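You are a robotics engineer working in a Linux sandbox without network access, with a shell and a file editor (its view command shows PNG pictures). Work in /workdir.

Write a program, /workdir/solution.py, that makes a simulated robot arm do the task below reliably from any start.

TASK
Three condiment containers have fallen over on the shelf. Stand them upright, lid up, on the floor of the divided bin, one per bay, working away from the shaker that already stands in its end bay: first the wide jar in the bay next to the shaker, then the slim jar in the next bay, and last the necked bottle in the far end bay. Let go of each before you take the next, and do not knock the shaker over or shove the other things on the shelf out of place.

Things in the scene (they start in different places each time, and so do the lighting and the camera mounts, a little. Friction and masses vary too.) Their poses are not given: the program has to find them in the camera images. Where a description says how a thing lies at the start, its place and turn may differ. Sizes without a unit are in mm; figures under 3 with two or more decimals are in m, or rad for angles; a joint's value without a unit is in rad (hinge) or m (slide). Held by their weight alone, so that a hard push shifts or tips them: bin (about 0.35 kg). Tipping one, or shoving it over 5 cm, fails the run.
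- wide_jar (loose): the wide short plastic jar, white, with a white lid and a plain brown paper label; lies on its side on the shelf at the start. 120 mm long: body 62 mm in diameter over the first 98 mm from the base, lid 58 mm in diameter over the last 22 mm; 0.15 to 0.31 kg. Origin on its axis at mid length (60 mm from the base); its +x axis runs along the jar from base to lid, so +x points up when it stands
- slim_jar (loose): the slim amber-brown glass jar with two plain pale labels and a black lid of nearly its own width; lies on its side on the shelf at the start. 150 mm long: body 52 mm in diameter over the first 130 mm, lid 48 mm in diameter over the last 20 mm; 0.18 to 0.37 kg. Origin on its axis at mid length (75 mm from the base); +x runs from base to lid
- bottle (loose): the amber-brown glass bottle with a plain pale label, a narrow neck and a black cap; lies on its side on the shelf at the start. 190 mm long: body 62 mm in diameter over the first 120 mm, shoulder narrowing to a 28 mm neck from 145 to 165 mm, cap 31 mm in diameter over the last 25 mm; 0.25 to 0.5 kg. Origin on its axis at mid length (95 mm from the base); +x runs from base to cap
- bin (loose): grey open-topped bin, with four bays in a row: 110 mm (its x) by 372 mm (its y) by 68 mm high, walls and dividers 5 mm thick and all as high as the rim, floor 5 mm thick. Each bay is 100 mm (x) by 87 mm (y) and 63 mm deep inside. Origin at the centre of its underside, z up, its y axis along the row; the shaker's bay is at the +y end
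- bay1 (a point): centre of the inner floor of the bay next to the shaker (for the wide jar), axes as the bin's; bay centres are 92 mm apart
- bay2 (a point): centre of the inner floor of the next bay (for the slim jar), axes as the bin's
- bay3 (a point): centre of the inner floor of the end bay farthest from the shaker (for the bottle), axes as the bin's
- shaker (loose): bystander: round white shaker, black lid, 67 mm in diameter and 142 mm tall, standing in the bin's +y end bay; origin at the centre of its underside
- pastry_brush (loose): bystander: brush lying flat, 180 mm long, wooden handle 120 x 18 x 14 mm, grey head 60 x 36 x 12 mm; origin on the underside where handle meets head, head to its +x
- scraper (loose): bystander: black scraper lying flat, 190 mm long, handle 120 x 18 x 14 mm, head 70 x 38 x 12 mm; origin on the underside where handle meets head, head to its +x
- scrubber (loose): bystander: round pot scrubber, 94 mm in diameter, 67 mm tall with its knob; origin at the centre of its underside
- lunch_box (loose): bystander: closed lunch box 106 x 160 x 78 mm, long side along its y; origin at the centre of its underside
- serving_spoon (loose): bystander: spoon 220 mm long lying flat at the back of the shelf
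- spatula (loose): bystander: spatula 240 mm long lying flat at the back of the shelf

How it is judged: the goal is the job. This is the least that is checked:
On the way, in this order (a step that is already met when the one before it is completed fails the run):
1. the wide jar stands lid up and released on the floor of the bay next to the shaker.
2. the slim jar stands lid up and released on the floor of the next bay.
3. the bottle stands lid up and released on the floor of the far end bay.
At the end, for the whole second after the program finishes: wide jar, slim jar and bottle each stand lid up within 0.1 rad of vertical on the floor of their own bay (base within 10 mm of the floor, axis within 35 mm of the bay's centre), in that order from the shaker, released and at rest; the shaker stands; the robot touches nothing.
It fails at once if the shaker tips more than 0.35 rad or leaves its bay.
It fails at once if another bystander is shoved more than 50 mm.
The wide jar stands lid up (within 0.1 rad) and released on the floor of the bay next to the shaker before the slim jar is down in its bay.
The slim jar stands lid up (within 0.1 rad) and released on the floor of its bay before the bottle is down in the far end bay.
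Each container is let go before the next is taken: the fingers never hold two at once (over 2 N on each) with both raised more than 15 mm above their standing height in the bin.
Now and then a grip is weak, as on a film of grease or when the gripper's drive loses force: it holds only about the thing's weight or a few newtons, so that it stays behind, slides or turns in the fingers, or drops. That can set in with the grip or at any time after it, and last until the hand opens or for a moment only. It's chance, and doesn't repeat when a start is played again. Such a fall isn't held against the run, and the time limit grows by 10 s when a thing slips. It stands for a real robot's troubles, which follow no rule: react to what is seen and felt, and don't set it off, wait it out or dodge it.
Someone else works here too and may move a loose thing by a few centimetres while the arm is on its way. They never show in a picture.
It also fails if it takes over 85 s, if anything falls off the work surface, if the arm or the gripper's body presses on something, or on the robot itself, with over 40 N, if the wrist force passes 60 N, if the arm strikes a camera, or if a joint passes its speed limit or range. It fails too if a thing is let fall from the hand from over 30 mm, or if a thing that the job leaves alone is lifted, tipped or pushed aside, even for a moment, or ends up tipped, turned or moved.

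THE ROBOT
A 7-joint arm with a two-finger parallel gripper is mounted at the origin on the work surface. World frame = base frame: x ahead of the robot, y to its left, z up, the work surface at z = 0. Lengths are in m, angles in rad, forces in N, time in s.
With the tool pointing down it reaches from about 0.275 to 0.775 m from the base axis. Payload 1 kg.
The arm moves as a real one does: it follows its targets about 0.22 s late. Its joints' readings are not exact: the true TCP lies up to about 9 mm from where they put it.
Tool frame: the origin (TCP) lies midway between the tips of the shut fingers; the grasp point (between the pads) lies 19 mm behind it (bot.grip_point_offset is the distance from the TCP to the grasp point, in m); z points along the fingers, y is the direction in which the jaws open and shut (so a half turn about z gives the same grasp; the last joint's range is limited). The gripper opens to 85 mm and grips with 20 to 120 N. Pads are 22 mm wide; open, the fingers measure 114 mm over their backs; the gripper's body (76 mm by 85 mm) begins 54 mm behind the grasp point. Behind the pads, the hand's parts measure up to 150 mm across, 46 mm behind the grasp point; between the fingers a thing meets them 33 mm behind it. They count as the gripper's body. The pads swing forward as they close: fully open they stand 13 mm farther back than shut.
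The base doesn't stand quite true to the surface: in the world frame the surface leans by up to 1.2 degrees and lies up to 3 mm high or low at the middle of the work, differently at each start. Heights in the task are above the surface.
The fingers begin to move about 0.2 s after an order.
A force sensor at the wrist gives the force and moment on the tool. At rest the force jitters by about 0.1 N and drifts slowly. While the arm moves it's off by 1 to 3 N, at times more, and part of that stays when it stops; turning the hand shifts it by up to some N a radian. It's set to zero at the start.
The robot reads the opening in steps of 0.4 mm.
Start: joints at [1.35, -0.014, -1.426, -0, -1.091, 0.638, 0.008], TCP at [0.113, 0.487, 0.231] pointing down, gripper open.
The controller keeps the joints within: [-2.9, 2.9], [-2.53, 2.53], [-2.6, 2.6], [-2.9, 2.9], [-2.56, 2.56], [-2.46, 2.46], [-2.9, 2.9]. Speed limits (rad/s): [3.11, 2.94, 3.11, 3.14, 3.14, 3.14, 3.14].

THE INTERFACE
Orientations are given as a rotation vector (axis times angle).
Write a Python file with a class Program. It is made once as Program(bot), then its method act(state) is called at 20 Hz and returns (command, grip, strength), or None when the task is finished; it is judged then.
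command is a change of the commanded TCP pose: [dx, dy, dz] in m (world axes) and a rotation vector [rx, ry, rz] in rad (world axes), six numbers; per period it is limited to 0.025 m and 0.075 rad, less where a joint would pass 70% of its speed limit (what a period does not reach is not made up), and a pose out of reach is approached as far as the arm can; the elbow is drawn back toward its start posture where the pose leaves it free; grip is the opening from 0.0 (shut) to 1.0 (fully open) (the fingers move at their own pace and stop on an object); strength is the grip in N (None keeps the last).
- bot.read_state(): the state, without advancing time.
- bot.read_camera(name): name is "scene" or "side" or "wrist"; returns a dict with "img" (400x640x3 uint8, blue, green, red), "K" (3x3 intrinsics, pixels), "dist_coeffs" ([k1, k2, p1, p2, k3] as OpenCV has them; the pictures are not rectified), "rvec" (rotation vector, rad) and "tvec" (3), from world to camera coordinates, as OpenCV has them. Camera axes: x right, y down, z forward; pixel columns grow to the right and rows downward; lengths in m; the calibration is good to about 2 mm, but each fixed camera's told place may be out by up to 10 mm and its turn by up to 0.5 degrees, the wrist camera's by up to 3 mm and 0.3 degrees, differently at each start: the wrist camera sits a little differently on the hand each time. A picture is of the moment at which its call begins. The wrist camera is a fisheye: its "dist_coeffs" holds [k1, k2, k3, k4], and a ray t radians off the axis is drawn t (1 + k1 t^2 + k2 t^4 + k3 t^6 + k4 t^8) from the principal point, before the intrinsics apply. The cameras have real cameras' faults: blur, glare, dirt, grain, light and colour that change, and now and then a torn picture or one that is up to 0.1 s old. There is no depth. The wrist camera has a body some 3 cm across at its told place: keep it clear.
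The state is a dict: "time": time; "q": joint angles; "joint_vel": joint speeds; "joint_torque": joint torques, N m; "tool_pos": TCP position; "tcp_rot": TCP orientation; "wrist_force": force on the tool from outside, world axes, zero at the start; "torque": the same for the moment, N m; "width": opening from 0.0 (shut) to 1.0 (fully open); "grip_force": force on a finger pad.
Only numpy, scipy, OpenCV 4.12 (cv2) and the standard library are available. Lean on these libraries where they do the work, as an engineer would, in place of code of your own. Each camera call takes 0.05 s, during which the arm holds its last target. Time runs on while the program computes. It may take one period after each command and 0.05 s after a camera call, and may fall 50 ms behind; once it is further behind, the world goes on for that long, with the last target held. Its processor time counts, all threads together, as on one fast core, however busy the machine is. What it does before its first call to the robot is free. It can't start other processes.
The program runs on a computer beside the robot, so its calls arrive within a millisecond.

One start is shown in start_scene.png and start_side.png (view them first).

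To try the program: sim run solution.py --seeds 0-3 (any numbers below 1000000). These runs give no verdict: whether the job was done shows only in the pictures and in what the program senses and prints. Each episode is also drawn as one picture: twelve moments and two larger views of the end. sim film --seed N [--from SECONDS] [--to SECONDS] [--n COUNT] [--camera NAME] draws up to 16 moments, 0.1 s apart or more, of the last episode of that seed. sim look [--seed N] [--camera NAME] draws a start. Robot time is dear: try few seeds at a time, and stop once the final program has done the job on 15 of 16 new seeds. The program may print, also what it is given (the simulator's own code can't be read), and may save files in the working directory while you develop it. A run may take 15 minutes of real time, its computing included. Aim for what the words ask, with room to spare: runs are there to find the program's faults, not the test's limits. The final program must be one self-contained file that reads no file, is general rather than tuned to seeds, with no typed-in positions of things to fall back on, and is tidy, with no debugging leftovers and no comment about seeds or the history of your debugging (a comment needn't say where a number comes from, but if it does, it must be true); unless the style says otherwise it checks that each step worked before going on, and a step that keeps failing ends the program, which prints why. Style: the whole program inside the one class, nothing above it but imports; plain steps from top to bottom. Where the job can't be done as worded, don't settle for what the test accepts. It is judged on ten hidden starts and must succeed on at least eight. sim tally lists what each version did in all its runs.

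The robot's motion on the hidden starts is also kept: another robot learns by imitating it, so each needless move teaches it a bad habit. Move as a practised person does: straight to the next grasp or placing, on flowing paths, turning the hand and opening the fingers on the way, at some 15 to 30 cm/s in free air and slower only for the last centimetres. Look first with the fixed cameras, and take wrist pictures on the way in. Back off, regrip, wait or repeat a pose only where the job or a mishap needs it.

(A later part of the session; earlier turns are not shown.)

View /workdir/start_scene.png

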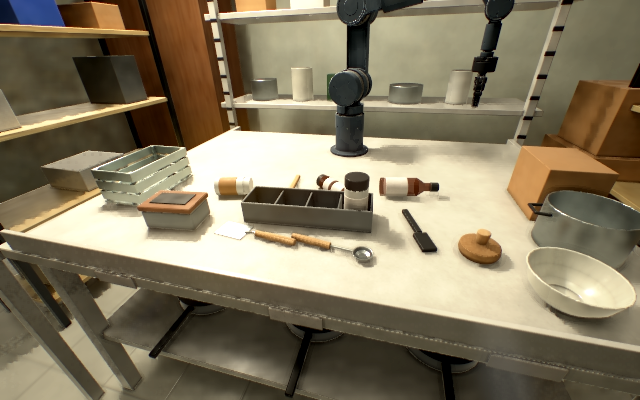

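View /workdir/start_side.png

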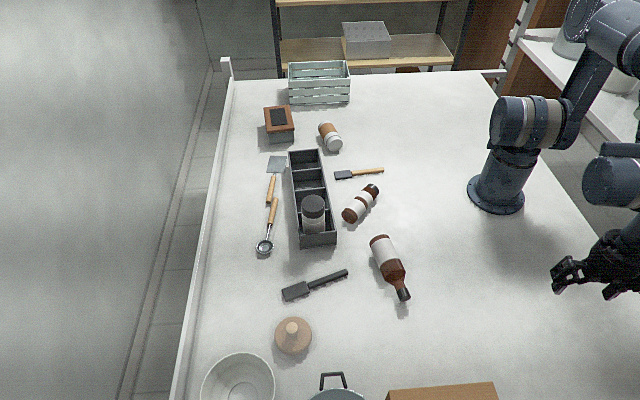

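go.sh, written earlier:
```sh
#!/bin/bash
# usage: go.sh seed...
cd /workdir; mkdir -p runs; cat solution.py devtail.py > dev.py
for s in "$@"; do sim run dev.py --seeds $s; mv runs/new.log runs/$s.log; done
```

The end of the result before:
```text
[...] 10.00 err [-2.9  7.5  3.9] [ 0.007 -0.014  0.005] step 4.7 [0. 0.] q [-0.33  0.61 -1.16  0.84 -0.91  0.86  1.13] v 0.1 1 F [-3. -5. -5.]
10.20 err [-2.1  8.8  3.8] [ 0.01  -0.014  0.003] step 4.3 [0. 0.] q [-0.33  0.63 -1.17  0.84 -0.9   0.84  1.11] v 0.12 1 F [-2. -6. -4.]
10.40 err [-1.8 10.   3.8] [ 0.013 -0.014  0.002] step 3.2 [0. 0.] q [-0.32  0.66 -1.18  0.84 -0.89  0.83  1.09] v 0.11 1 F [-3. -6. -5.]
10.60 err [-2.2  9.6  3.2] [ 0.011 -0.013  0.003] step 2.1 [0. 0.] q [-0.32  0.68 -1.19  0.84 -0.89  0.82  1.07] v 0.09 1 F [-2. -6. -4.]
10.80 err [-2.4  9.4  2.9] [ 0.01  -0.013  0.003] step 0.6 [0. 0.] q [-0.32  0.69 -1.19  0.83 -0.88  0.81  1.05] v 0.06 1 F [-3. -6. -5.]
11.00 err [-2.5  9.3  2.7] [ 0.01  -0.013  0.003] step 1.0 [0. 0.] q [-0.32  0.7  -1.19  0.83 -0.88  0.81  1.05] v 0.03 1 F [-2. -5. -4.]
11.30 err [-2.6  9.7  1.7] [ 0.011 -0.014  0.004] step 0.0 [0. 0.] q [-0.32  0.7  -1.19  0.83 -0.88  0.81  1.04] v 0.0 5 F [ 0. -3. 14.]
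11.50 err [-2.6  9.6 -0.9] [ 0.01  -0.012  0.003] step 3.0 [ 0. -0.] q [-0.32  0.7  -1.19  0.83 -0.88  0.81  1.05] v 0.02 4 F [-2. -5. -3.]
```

```bash
cd /workdir && cat -n solution.py | sed -n 1,400p
```

```bash
cd /workdir && cat -n solution.py | sed -n 400,760p
```

```bash
cd /workdir && cat -n solution.py | sed -n 760,1100p
```

```bash
cd /workdir && cat devtail.py go.sh lg.py off.py drift.py tplan.py ed.py; ls; ls runs; sim tally; nproc
```

```text
     1	from types import SimpleNamespace
     2	
     3	import cv2
     4	import numpy as np
     5	from scipy.ndimage import gaussian_filter1d, median_filter
     6	from scipy.spatial.transform import Rotation
     7	
     8	
     9	class Program:
    10	    """Stands three fallen containers in the bays of the bin.
    11	
    12	    A container is taken across its body with the hand leaning toward its lid, so that a quarter turn about the
    13	    jaws stands it up with the hand still above the bin. The jaws stay level throughout, so a hand pose is
    14	    (x, y, z, heading, lean). Things are found by matching models of their shapes to the pictures.
    15	    """
    16	
    17	    class Mishap(Exception):
    18	        """A step did not work."""
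    19	
    20	    class Thing(SimpleNamespace):
    21	        """A thing's shape, looks and latest pose."""
    22	        __eq__ = object.__eq__
    23	
    24	    UP = np.array([0., 0., 1.])
    25	    LYING = Rotation.from_rotvec((0, np.pi / 2, 0)).as_matrix()
    26	    PERIOD, SPEED, TURN_SPEED = .05, .27, 1.2
    27	    FULL_OPENING, STRENGTH = .085, 45.
    28	    BAY_Y, FLOOR, RIM_HEIGHT = (.046, -.046, -.138), .005, .068
    29	    WRIST_CAMERA = (.0795, .013, -.1424)
    30	
    31	    # The arm: each joint's offset from the one before, its axis and its range.
    32	    LINKS = np.array([(0, 0, 0), (0, 0, .289), (0, 0, .292), (0, .0078, 0), (0, 0, .4312), (0, 0, .1314),
    33	                      (0, -.0117, .3124)])
    34	    AXES = np.array([(0, 0, 1), (0, 1, 0), (0, -1, 0), (0, 0, 1), (0, -1, 0), (0, 1, 0), (0, 0, 1)])
    35	    RANGES = np.array([2.9, 2.53, 2.6, 2.9, 2.56, 2.46, 2.9])
    36	
    37	    # A "look" is (log brightness, redness) relative to the shelf.
    38	    TO_LOOK = np.array([[.25, .45, .3], [-1.7, 0, 1.7]])
    39	    SHELF, WHITE, PAPER, AMBER = (0, 0), (-.05, 0), (-.4, 1.1), (-1., .9)
    40	    BLACK, GREY, RIM, HOLLOW = (-1.1, 0), (-.7, -.05), (-.4, -.05), (-1., -.05)
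    41	    PROBES = 128
    42	
    43	    # ------------------------------------------------------------------ the job
    44	
    45	    def __init__(self, bot):
    46	        self.bot = bot
    47	        self.rng = np.random.default_rng(0)
    48	        self.make_things()
    49	        self.state = bot.read_state()
    50	        self.home = np.array(self.state["q"])
    51	        self.pose = self.measured_pose()
    52	        self.opening = self.FULL_OPENING
    53	        self.way_out = np.zeros(3)
    54	        self.camera_shift = {"side": np.zeros(3), "scene": np.zeros(3), "wrist": np.zeros(3)}
    55	        self.things, self.bin_share, self.shelf_level = [], {}, 0.
    56	        self.steps = self.job()
    57	
    58	    def act(self, state):
    59	        self.state = state
    60	        return next(self.steps, None)
    61	
    62	    def job(self):
    63	        try:
    64	            self.survey()
    65	            for thing in self.containers:
    66	                yield from self.stand_in_bay(thing)
    67	            yield from self.withdraw()
    68	            views = self.fixed_views()
    69	            for thing in self.containers:
    70	                self.check_standing(thing, views)
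    71	            print("All three stand in their bays.")
    72	        except self.Mishap as reason:
    73	            print(f"Stopped: {reason}.")
    74	
    75	    def stand_in_bay(self, thing):
    76	        for _ in range(5):
    77	            try:
    78	                grasp = yield from self.reach_for(thing)
    79	                held = yield from self.grip(thing)
    80	                yield from self.carry(thing, held, grasp)
    81	                views = yield from self.let_go(thing)
    82	                self.check_standing(thing, views)
    83	                return
    84	            except self.Mishap as reason:
    85	                print(f"At {self.state['time']:.1f} s: {reason}.")
    86	                yield from self.let_go(thing)
    87	                yield from self.find_again(thing)
    88	                if self.in_bay(thing):
    89	                    return
    90	        raise self.Mishap(f"the {thing.name} could not be stood in its bay in five tries")
    91	
    92	    def survey(self):
    93	        """Find everything with the fixed cameras."""
    94	        for _ in range(3):
    95	            views, self.things, self.bin_share, missing = self.fixed_views(), [], {}, None
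    96	            for thing in (self.lunch_box, self.bin, self.scrubber, self.bottle, self.slim, self.wide, self.brush,
    97	                          self.scraper):
    98	                rest = (thing.radius, self.LYING) if thing in self.containers else (thing.centre[2], np.eye(3))
    99	                found = self.find(thing, views if thing in (self.bin, self.wide) else views[:1], *rest)
   100	                thing.pos, thing.rot = found.pos, found.rot
   101	                if thing is self.bin:
   102	                    found = self.count_bays(views)
   103	                if found.share < .45 and thing in (self.bin, *self.containers):
   104	                    missing = thing
   105	                    break
   106	                self.erase(thing, views)
   107	                self.things.append(thing)
   108	            if not missing:
   109	                return self.vote_on_lid(2 * self.lid_by_shading(views[0]) + .8 * self.lid_by_shading(views[1]))
   110	        raise self.Mishap(f"the {missing.name} is not to be seen")
   111	
   112	    def reach_for(self, thing):
   113	        """Move the open hand around a container, following it with the wrist camera."""
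   114	        grasp = self.choose_grasp(thing)
   115	        move = self.plan_move(grasp.pose, grasp.way_in)
   116	        thing.sightings, pictures, next_picture = [], 0, 0.
   117	        while not move.done:
   118	            to_go = np.linalg.norm(self.measured_pose()[:3] - move.goal[:3])
   119	            if move.time > move.left_at:
   120	                self.opening = grasp.opening
   121	            if self.state["time"] >= next_picture and .04 < to_go < .22 and (self.in_wrist_view(thing) or move.waited):
   122	                next_picture = self.state["time"] + (.24 if self.settled(thing) else .14)
   123	                view = self.take_picture("wrist")
   124	                self.track(thing, view)
   125	                near = [other for other in self.others(thing) if self.distance(other, move.goal[:3]) < .1]
   126	                if near:
   127	                    self.track(near[pictures % len(near)], view)
   128	                pictures += 1
   129	                move.goal = self.grasp_pose(thing, grasp, move.goal[3])
   130	                change = np.abs(move.goal - move.path[-1])
   131	                entered = move.time > move.gate
   132	                if (change[:3].max() > .06 or change[3] > .6 or entered and np.abs(self.lag(move)[:3]).max() > .012
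   133	                        or self.grasp_room(thing, grasp.opening, move.goal) < min(grasp.room - .003, .004)):
   134	                    self.way_out = grasp.way_in * entered * max(0, 1 - np.linalg.norm(self.pose - move.goal) / .075)
   135	                    grasp = self.choose_grasp(thing)
   136	                    move = self.plan_move(grasp.pose, grasp.way_in)
   137	            yield self.advance(move, self.settled(thing) and grasp.room > -.002)
   138	            if move.waited > 2:
   139	                self.way_out = np.zeros(3)
   140	                raise self.Mishap(f"the wrist camera sees no way to the {thing.name}")
   141	            if self.push(move) > 12:
   142	                self.pose, self.way_out = self.measured_pose(), grasp.way_in
   143	                raise self.Mishap(f"the hand met something on its way to the {thing.name}")
   144	        self.way_out = grasp.way_in
   145	        grasp.centre = self.centre(thing)
   146	        yield from self.wait(lambda: np.linalg.norm(self.measured_pose()[:3] - self.pose[:3]) < .007, .6)
   147	        return grasp
   148	
   149	    def grip(self, thing):
   150	        """Close the fingers. Returns the container's pose in the hand."""
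   151	        self.opening = 0.
   152	        yield self.step_to(self.pose)
   153	        for view in self.fixed_views():
   154	            self.register(view)
   155	        yield from self.wait(lambda: self.state["grip_force"] > .6 * self.STRENGTH, .8)
   156	        if abs(self.gap() - 2 * thing.radius) > .008:
   157	            raise self.Mishap(f"the fingers closed to {1000 * self.gap():.0f} mm on the {thing.name}")
   158	        if self.state["grip_force"] < .3 * self.STRENGTH:
   159	            raise self.Mishap(f"the grip on the {thing.name} is weak")
   160	        seen = self.locate(thing, [self.take_picture("wrist")], thing, (.006, .006, .006, .02, .02, .05), 0)
   161	        if seen.share > .5:
   162	            thing.pos, thing.rot = seen.pos, seen.rot
   163	        self.way_out = .035 * self.UP
   164	        return self.in_hand(thing, self.state)
   165	
   166	    def carry(self, thing, held, grasp):
   167	        """Take the container to the floor of its bay, or back to the shelf if it needs a new grip."""
   168	        back = False
   169	        for tries in range(8):
   170	            goal = self.place_pose(thing, held, grasp.place_heading)
   171	            back = back or tries > 4 or self.room(goal, self.gap(), self.others(thing)) < (.003 if tries else -.005)
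   172	            if back:
   173	                outcome = yield from self.lower(thing, held, self.shelf_pose(thing, held, grasp), .02 * self.UP, False)
   174	            else:
   175	                outcome = yield from self.lower(thing, held, goal, .09 * self.UP, True)
   176	            if outcome == "down":
   177	                self.put_in_hand(thing, held, self.state)
   178	                if back:
   179	                    raise self.Mishap(f"the {thing.name} is back on the shelf for a new grip")
   180	                return
   181	            print(f"At {self.state['time']:.1f} s: the {thing.name} {outcome}.")
   182	            self.way_out = .025 * self.UP * (outcome == "met the rim")
   183	            yield from self.find_in_hand(thing, held)
   184	            back = back or outcome == "slipped" and (np.linalg.norm(self.pose - grasp.pose)
   185	                                                     < .5 * np.linalg.norm(self.pose - goal))
   186	        raise self.Mishap(f"the {thing.name} keeps slipping")
   187	
   188	    def lower(self, thing, held, goal, way_in, into_bay):
   189	        """Move the held container to a goal and set it down, watching it in the hand. Returns what came of that."""
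   190	        move = self.plan_move(goal, way_in, thing, held)
   191	        fixes, gap, doubts = {"side": [], "scene": []}, self.gap(), 0
   192	        pictures, next_picture = 0, self.state["time"] + .45
   193	        while not move.done and self.push(move) < 5:
   194	            to_go = self.measured_pose() - move.goal
   195	            if self.state["time"] >= next_picture and (move.time <= move.gate or to_go[2] > .08):
   196	                near = into_bay and not doubts and np.linalg.norm(to_go[:2]) < .2 and abs(to_go[4]) < .8
   197	                view = self.take_picture(("scene", "side", "scene", "side", "wrist")[pictures % 5] if near else "wrist")
   198	                pictures += near
   199	                if view.camera == "wrist":
   200	                    doubts = 0 if self.still_held(thing, held, view) else doubts + 1
   201	                else:
   202	                    self.line_up(thing, held, view, fixes)
   203	                    move.goal = self.place_pose(thing, held, goal[3])
   204	                next_picture = view.time + (.09 if doubts else .19 if near else .29)
   205	            if doubts > 1 or abs(self.gap() - gap) > .004:
   206	                return "slipped"
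   207	            yield self.advance(move, not doubts and (not into_bay or self.lined_up(fixes) or move.waited > 1.5))
   208	
   209	        for _ in range(20):
   210	            if self.push(move) > 3.5 or abs(self.gap() - gap) > .004:
   211	                break
   212	            yield self.step_to(self.pose - (0, 0, .001, 0, 0))
   213	        yield self.step_to(np.r_[self.pose[:2], self.measured_pose()[2] + .0005, self.pose[3:]])
   214	        return "met the rim" if into_bay and self.pose[2] > move.goal[2] + .02 else "down"
   215	
   216	    def let_go(self, thing):
   217	        """Open the fingers, and use that time for a look with the fixed cameras. Returns their views."""
   218	        opening = min(self.FULL_OPENING, 2 * thing.radius + .022)
   219	        if self.opening == 0:
   220	            self.opening, self.way_out = opening, -.06 * self.rotation(self.pose)[:, 2]
   221	        yield self.step_to(self.pose)
   222	        views = self.fixed_views()
   223	        for view in views:
   224	            self.register(view)
   225	        for other in (self.lunch_box, *self.containers[self.containers.index(thing) + 1:]):
   226	            self.locate_again(other, views)
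   227	        yield from self.wait(lambda: self.gap() > self.opening - .012, 1.2)
   228	        return views
   229	
   230	    def withdraw(self, rise=0.):
   231	        """Take the hand clear of whatever is between the fingers."""
   232	        out = self.pose + np.r_[1.2 * self.way_out, 0, 0]
   233	        move = self.timed_move(np.r_[np.linspace(self.pose, out, 12), np.linspace(out, out + (0, 0, rise, 0, 0), 12)])
   234	        while not move.done:
   235	            yield self.advance(move, True)
   236	        self.way_out = np.zeros(3)
   237	        yield from self.wait(lambda: np.linalg.norm(self.measured_pose()[:3] - self.pose[:3]) < .01, .5)
   238	
   239	    def check_standing(self, thing, views):
   240	        thing.rot = np.eye(3)
   241	        share, _ = self.fit(thing, views, self.others(thing), (.008, .008, .004, .1, .1, .001))
   242	        if share < .35 or not self.in_bay(thing):
   243	            raise self.Mishap(f"the {thing.name} is not seen standing in its bay")
   244	
   245	    def in_bay(self, thing):
   246	        offset = thing.pos - self.bay(thing)
   247	        return thing.rot[2, 2] > np.cos(.15) and np.hypot(*offset[:2]) < .035 and abs(offset[2]) < .015
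   248	
   249	    def bay(self, thing):
   250	        return self.bin.pos + self.bin.rot @ (0, self.BAY_Y[self.containers.index(thing)], self.FLOOR)
   251	
   252	    def others(self, thing):
   253	        return [other for other in self.things if other is not thing]
   254	
   255	    # ------------------------------------------------------------------ after a mishap
   256	
   257	    def find_in_hand(self, thing, held):
   258	        """Find out how a container sits in the fingers after it has moved in them."""
   259	        yield from self.wait(lambda: np.abs(self.state["joint_vel"]).max() < .1 or self.gap() < .02, .5)
   260	        views = [self.take_picture("wrist"), *self.fixed_views()]
   261	        yield self.step_to(self.pose)
   262	        if self.gap() < .02:
   263	            raise self.Mishap(f"the {thing.name} has left the fingers")
   264	        self.put_in_hand(thing, held, views[0].state)
   265	        hand = Rotation.from_rotvec(views[0].state["tcp_rot"]).as_matrix()
   266	        pads = views[0].state["tool_pos"] - self.bot.grip_point_offset * hand[:, 2]
   267	        rots = Rotation.from_rotvec(np.linspace(-1.5, 1.5, 31)[:, None] * hand[:, 1]).as_matrix() @ thing.rot
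   268	        slides, rots = self.combine(np.mgrid[.05:thing.length:.01, -.012:.025:.012].reshape(2, -1).T, rots)
   269	        centres = pads + (thing.centre[2] - slides[:, :1]) * rots[..., 2] + slides[:, 1:] * hand[:, 2]
   270	        guesses = [(self.centre(thing), thing.rot)]
   271	        for first in (0, 2):
   272	            guesses += self.search(thing, views[first:] + views[:first], centres, rots, 3, hand.T[[0, 2, 1]])
   273	        turns = .02 + .1 * np.abs(hand[:, 1])
   274	        best = max((self.refine(thing, views, [self.bin], *guess, (.006, .006, .006, *turns)) for guess in guesses),
   275	                   key=lambda result: result.share)
   276	        thing.pos, thing.rot = best.pos, best.rot
   277	        seen = self.in_hand(thing, views[0].state)
   278	        held.base, held.axis = seen.base, seen.axis
   279	
   280	    def shelf_pose(self, thing, held, grasp):
   281	        """The hand pose that sets the container down where it was taken, lying or standing as is nearer."""
   282	        shelf = self.shelf_level * self.UP + grasp.centre * (1, 1, 0)
   283	        poses = np.array([self.pose_for(held, thing.length / 2, shelf + height * self.UP, grasp.pose[3], elevation)
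   284	                          for height, elevation in ((thing.radius, np.pi * grasp.flipped), (thing.length / 2, np.pi / 2))])
   285	        cost = np.abs(poses[:, 4] - self.pose[4]) + self.cramp(self.room(poses, self.gap(), self.others(thing)))
   286	        return poses[cost.argmin()]
   287	
   288	    def find_again(self, thing):
   289	        """Search for a container that may now lie or stand on the shelf, or be on or in the bin."""
   290	        for rise in (0., .08, .1):
   291	            yield from self.withdraw(rise)
   292	            views = [*self.fixed_views(), self.take_picture("wrist")]
   293	            for other in self.others(thing):
   294	                if other is not self.bin:
   295	                    self.erase(other, views[:2])
   296	            results = []
   297	            for first in range(3):
   298	                ordered = views[first:] + views[:first]
   299	                results += [self.find(thing, ordered, thing.radius, self.LYING),
   300	                            self.find(thing, ordered, thing.length / 2, np.eye(3)), self.find_at_bin(thing, ordered)]
   301	                best = max(results, key=lambda result: result.score)
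   302	                if best.share > .6:
   303	                    break
   304	            if best.share > .5:
   305	                thing.pos, thing.rot, thing.sightings = best.pos, best.rot, []
   306	                if thing is self.wide and abs(thing.rot[2, 2]) < .5:
   307	                    thing.lid_votes = 0.
   308	                    self.vote_on_lid(sum(self.lid_by_shading(view) for view in views))
   309	                return
   310	        raise self.Mishap(f"the {thing.name} is not to be seen")
   311	
   312	    def find_at_bin(self, thing, views):
   313	        """The best pose of a container that stands or leans in a bay, or rests on the rim."""
   314	        count, results = 3000, []
   315	        bays = self.bin.pos + np.array([(0, y, self.FLOOR) for y in self.BAY_Y]) @ self.bin.rot.T
   316	        for most_tilt in (0., .7, np.pi):
   317	            tilt, turn = self.rng.uniform((most_tilt / 4, 0), (most_tilt, 2 * np.pi), (count, 2)).T
   318	            rots = Rotation.from_euler("ZY", np.c_[turn, tilt]).as_matrix()
   319	            if most_tilt < 1:
   320	                bases = bays[self.rng.integers(3, size=count)] + self.rng.uniform(-.022, .022, (count, 3)) * (1, 1, 0)
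   321	                centres = bases + thing.radius * np.sin(tilt)[:, None] * self.UP + thing.length / 2 * rots[..., 2]
   322	            else:
   323	                centres = self.bin.pos + self.rng.uniform((-.1, -.22, .05), (.1, .12, .11), (count, 3)) @ self.bin.rot.T
   324	            freedom = .02 if not most_tilt else .15
   325	            results += [self.refine(thing, views, self.others(thing), *guess, (.01, .01, .006, freedom, freedom, .15))
   326	                        for guess in self.search(thing, views, centres, rots, 3)]
   327	        return max(results, key=lambda result: result.score)
   328	
   329	    # ------------------------------------------------------------------ choosing grasps and paths
   330	
   331	    def choose_grasp(self, thing):
   332	        """The grasp with the best mix of room, joint margin and little turning, both at the pick and at the bay."""
   333	        axis = thing.rot[:, 2]
   334	        standing = bool(axis[2] > .97)
   335	        azimuths = np.arange(12) * np.pi / 6 if standing else [np.arctan2(axis[1], axis[0])]
   336	        grasps = [SimpleNamespace(slant=slant, flipped=flipped, height=height, standing=standing, azimuth=azimuth)
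   337	                  for azimuth in azimuths for flipped in (False, True)
   338	                  for slant in ((.6, .75) if standing else (.45, .55, .65, .75)) for height in thing.grip_heights]
   339	        picks = np.array([self.grasp_pose(thing, g, g.azimuth + np.pi * g.flipped) for g in grasps])
   340	        picks[:, 3] = self.within_wrist_range(picks)
   341	        openings = np.minimum(self.FULL_OPENING, 2 * thing.radius + np.array([.028, .016]))
   342	        rooms = np.array([self.grasp_room(thing, opening, picks) for opening in openings])
   343	        narrow = (rooms[0] < .008) & (rooms[1] > rooms[0] + .002)
   344	        room = np.where(narrow, rooms[1], rooms[0])
   345	        q_pick = self.joints_for(picks)
   346	        cost = self.cramp(room) + self.strain(q_pick) + .3 * narrow + .5 * np.abs(q_pick - self.state["q"]).max(1)
   347	        cost += [1.5 * abs(g.slant - .6) + 10 * abs(g.height - thing.grip_heights[0]) + 2 * (not g.flipped) for g in grasps]
   348	
   349	        row = np.arctan2(self.bin.rot[1, 1], self.bin.rot[0, 1])
   350	        swings = np.array([-.3, 0, .3, .6])
   351	        places = np.array([[self.place_pose(thing, self.planned_hold(g), row - np.pi * g.flipped - swing)
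   352	                            for swing in swings] for g in grasps])
   353	        q_place = self.joints_for(places.reshape(-1, 5)).reshape(len(grasps), -1, 7)
   354	        place_cost = self.cramp(self.room(places, openings[0], self.others(thing))) + self.strain(q_place)
   355	        place_cost += .5 * np.abs(q_place - q_pick[:, None]).max(2) + .6 * np.abs(swings - .15)
   356	        best = (cost + place_cost.min(1)).argmin()
   357	        grasp = grasps[best]
   358	        grasp.pose, grasp.room, grasp.opening = picks[best], room[best], openings[int(narrow[best])]
   359	        grasp.way_in = -.075 * self.rotation(grasp.pose)[:, 2]
   360	        grasp.place_heading = places[best, place_cost[best].argmin(), 3]
   361	        return grasp
   362	
   363	    def planned_hold(self, grasp):
   364	        angle = np.pi - grasp.slant if grasp.flipped else grasp.slant
   365	        axis = np.array([np.cos(angle), 0, -np.sin(angle)])
   366	        return SimpleNamespace(axis=axis, base=-self.bot.grip_point_offset * self.UP - grasp.height * axis)
   367	
   368	    def grasp_pose(self, thing, grasp, near_heading):
   369	        axis, held = thing.rot[:, 2], self.planned_hold(grasp)
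   370	        heading = near_heading
   371	        if not grasp.standing:
   372	            azimuth = np.arctan2(axis[1], axis[0]) + np.pi * grasp.flipped
   373	            heading += (azimuth - heading + np.pi) % (2 * np.pi) - np.pi
   374	        elevation = np.arctan2(axis[2], axis[:2] @ (np.cos(heading), np.sin(heading))) + np.pi / 2
   375	        return self.pose_for(held, grasp.height, thing.pos + grasp.height * axis, heading,
   376	                             elevation % (2 * np.pi) - np.pi / 2)
   377	
   378	    def place_pose(self, thing, held, heading):
   379	        return self.pose_for(held, .02, self.bay(thing) + .02 * self.UP, heading, np.pi / 2)
   380	
   381	    def pose_for(self, held, height, point, heading, elevation):
   382	        """The hand pose that gives a held axis an elevation and brings its point at some height to a world point."""
   383	        angle = np.pi / 2 - np.arctan2(held.axis[0], -held.axis[2])
   384	        pose = np.r_[point, heading, angle - elevation]
   385	        pose[:3] -= self.rotation(pose) @ (held.base + height * held.axis)
   386	        return pose
   387	
   388	    def within_wrist_range(self, poses):
   389	        """The poses' headings, give or take a full turn, that leave the last joint nearest its middle."""
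   390	        bearing = np.arctan2(poses[..., 1], poses[..., 0])
   391	        return bearing + (poses[..., 3] - bearing + np.pi) % (2 * np.pi) - np.pi
   392	
   393	    def grasp_room(self, thing, opening, poses):
   394	        back = self.rotation(poses)[..., 2] @ np.eye(3, 5)
   395	        return self.room(np.array([poses - d * back for d in (0, .03, .06)]), opening, self.others(thing)).min(0)
   396	
   397	    def room(self, poses, opening, things, load=np.empty((0, 4))):
   398	        """Least distance from the hand and its load to the things and to the clutter at the shelf's ends."""
   399	        spheres = np.r_[self.hand_spheres(opening), load]
   400	        points = spheres[:, :3] @ np.swapaxes(self.rotation(poses), -1, -2) + poses[..., None, :3]
```

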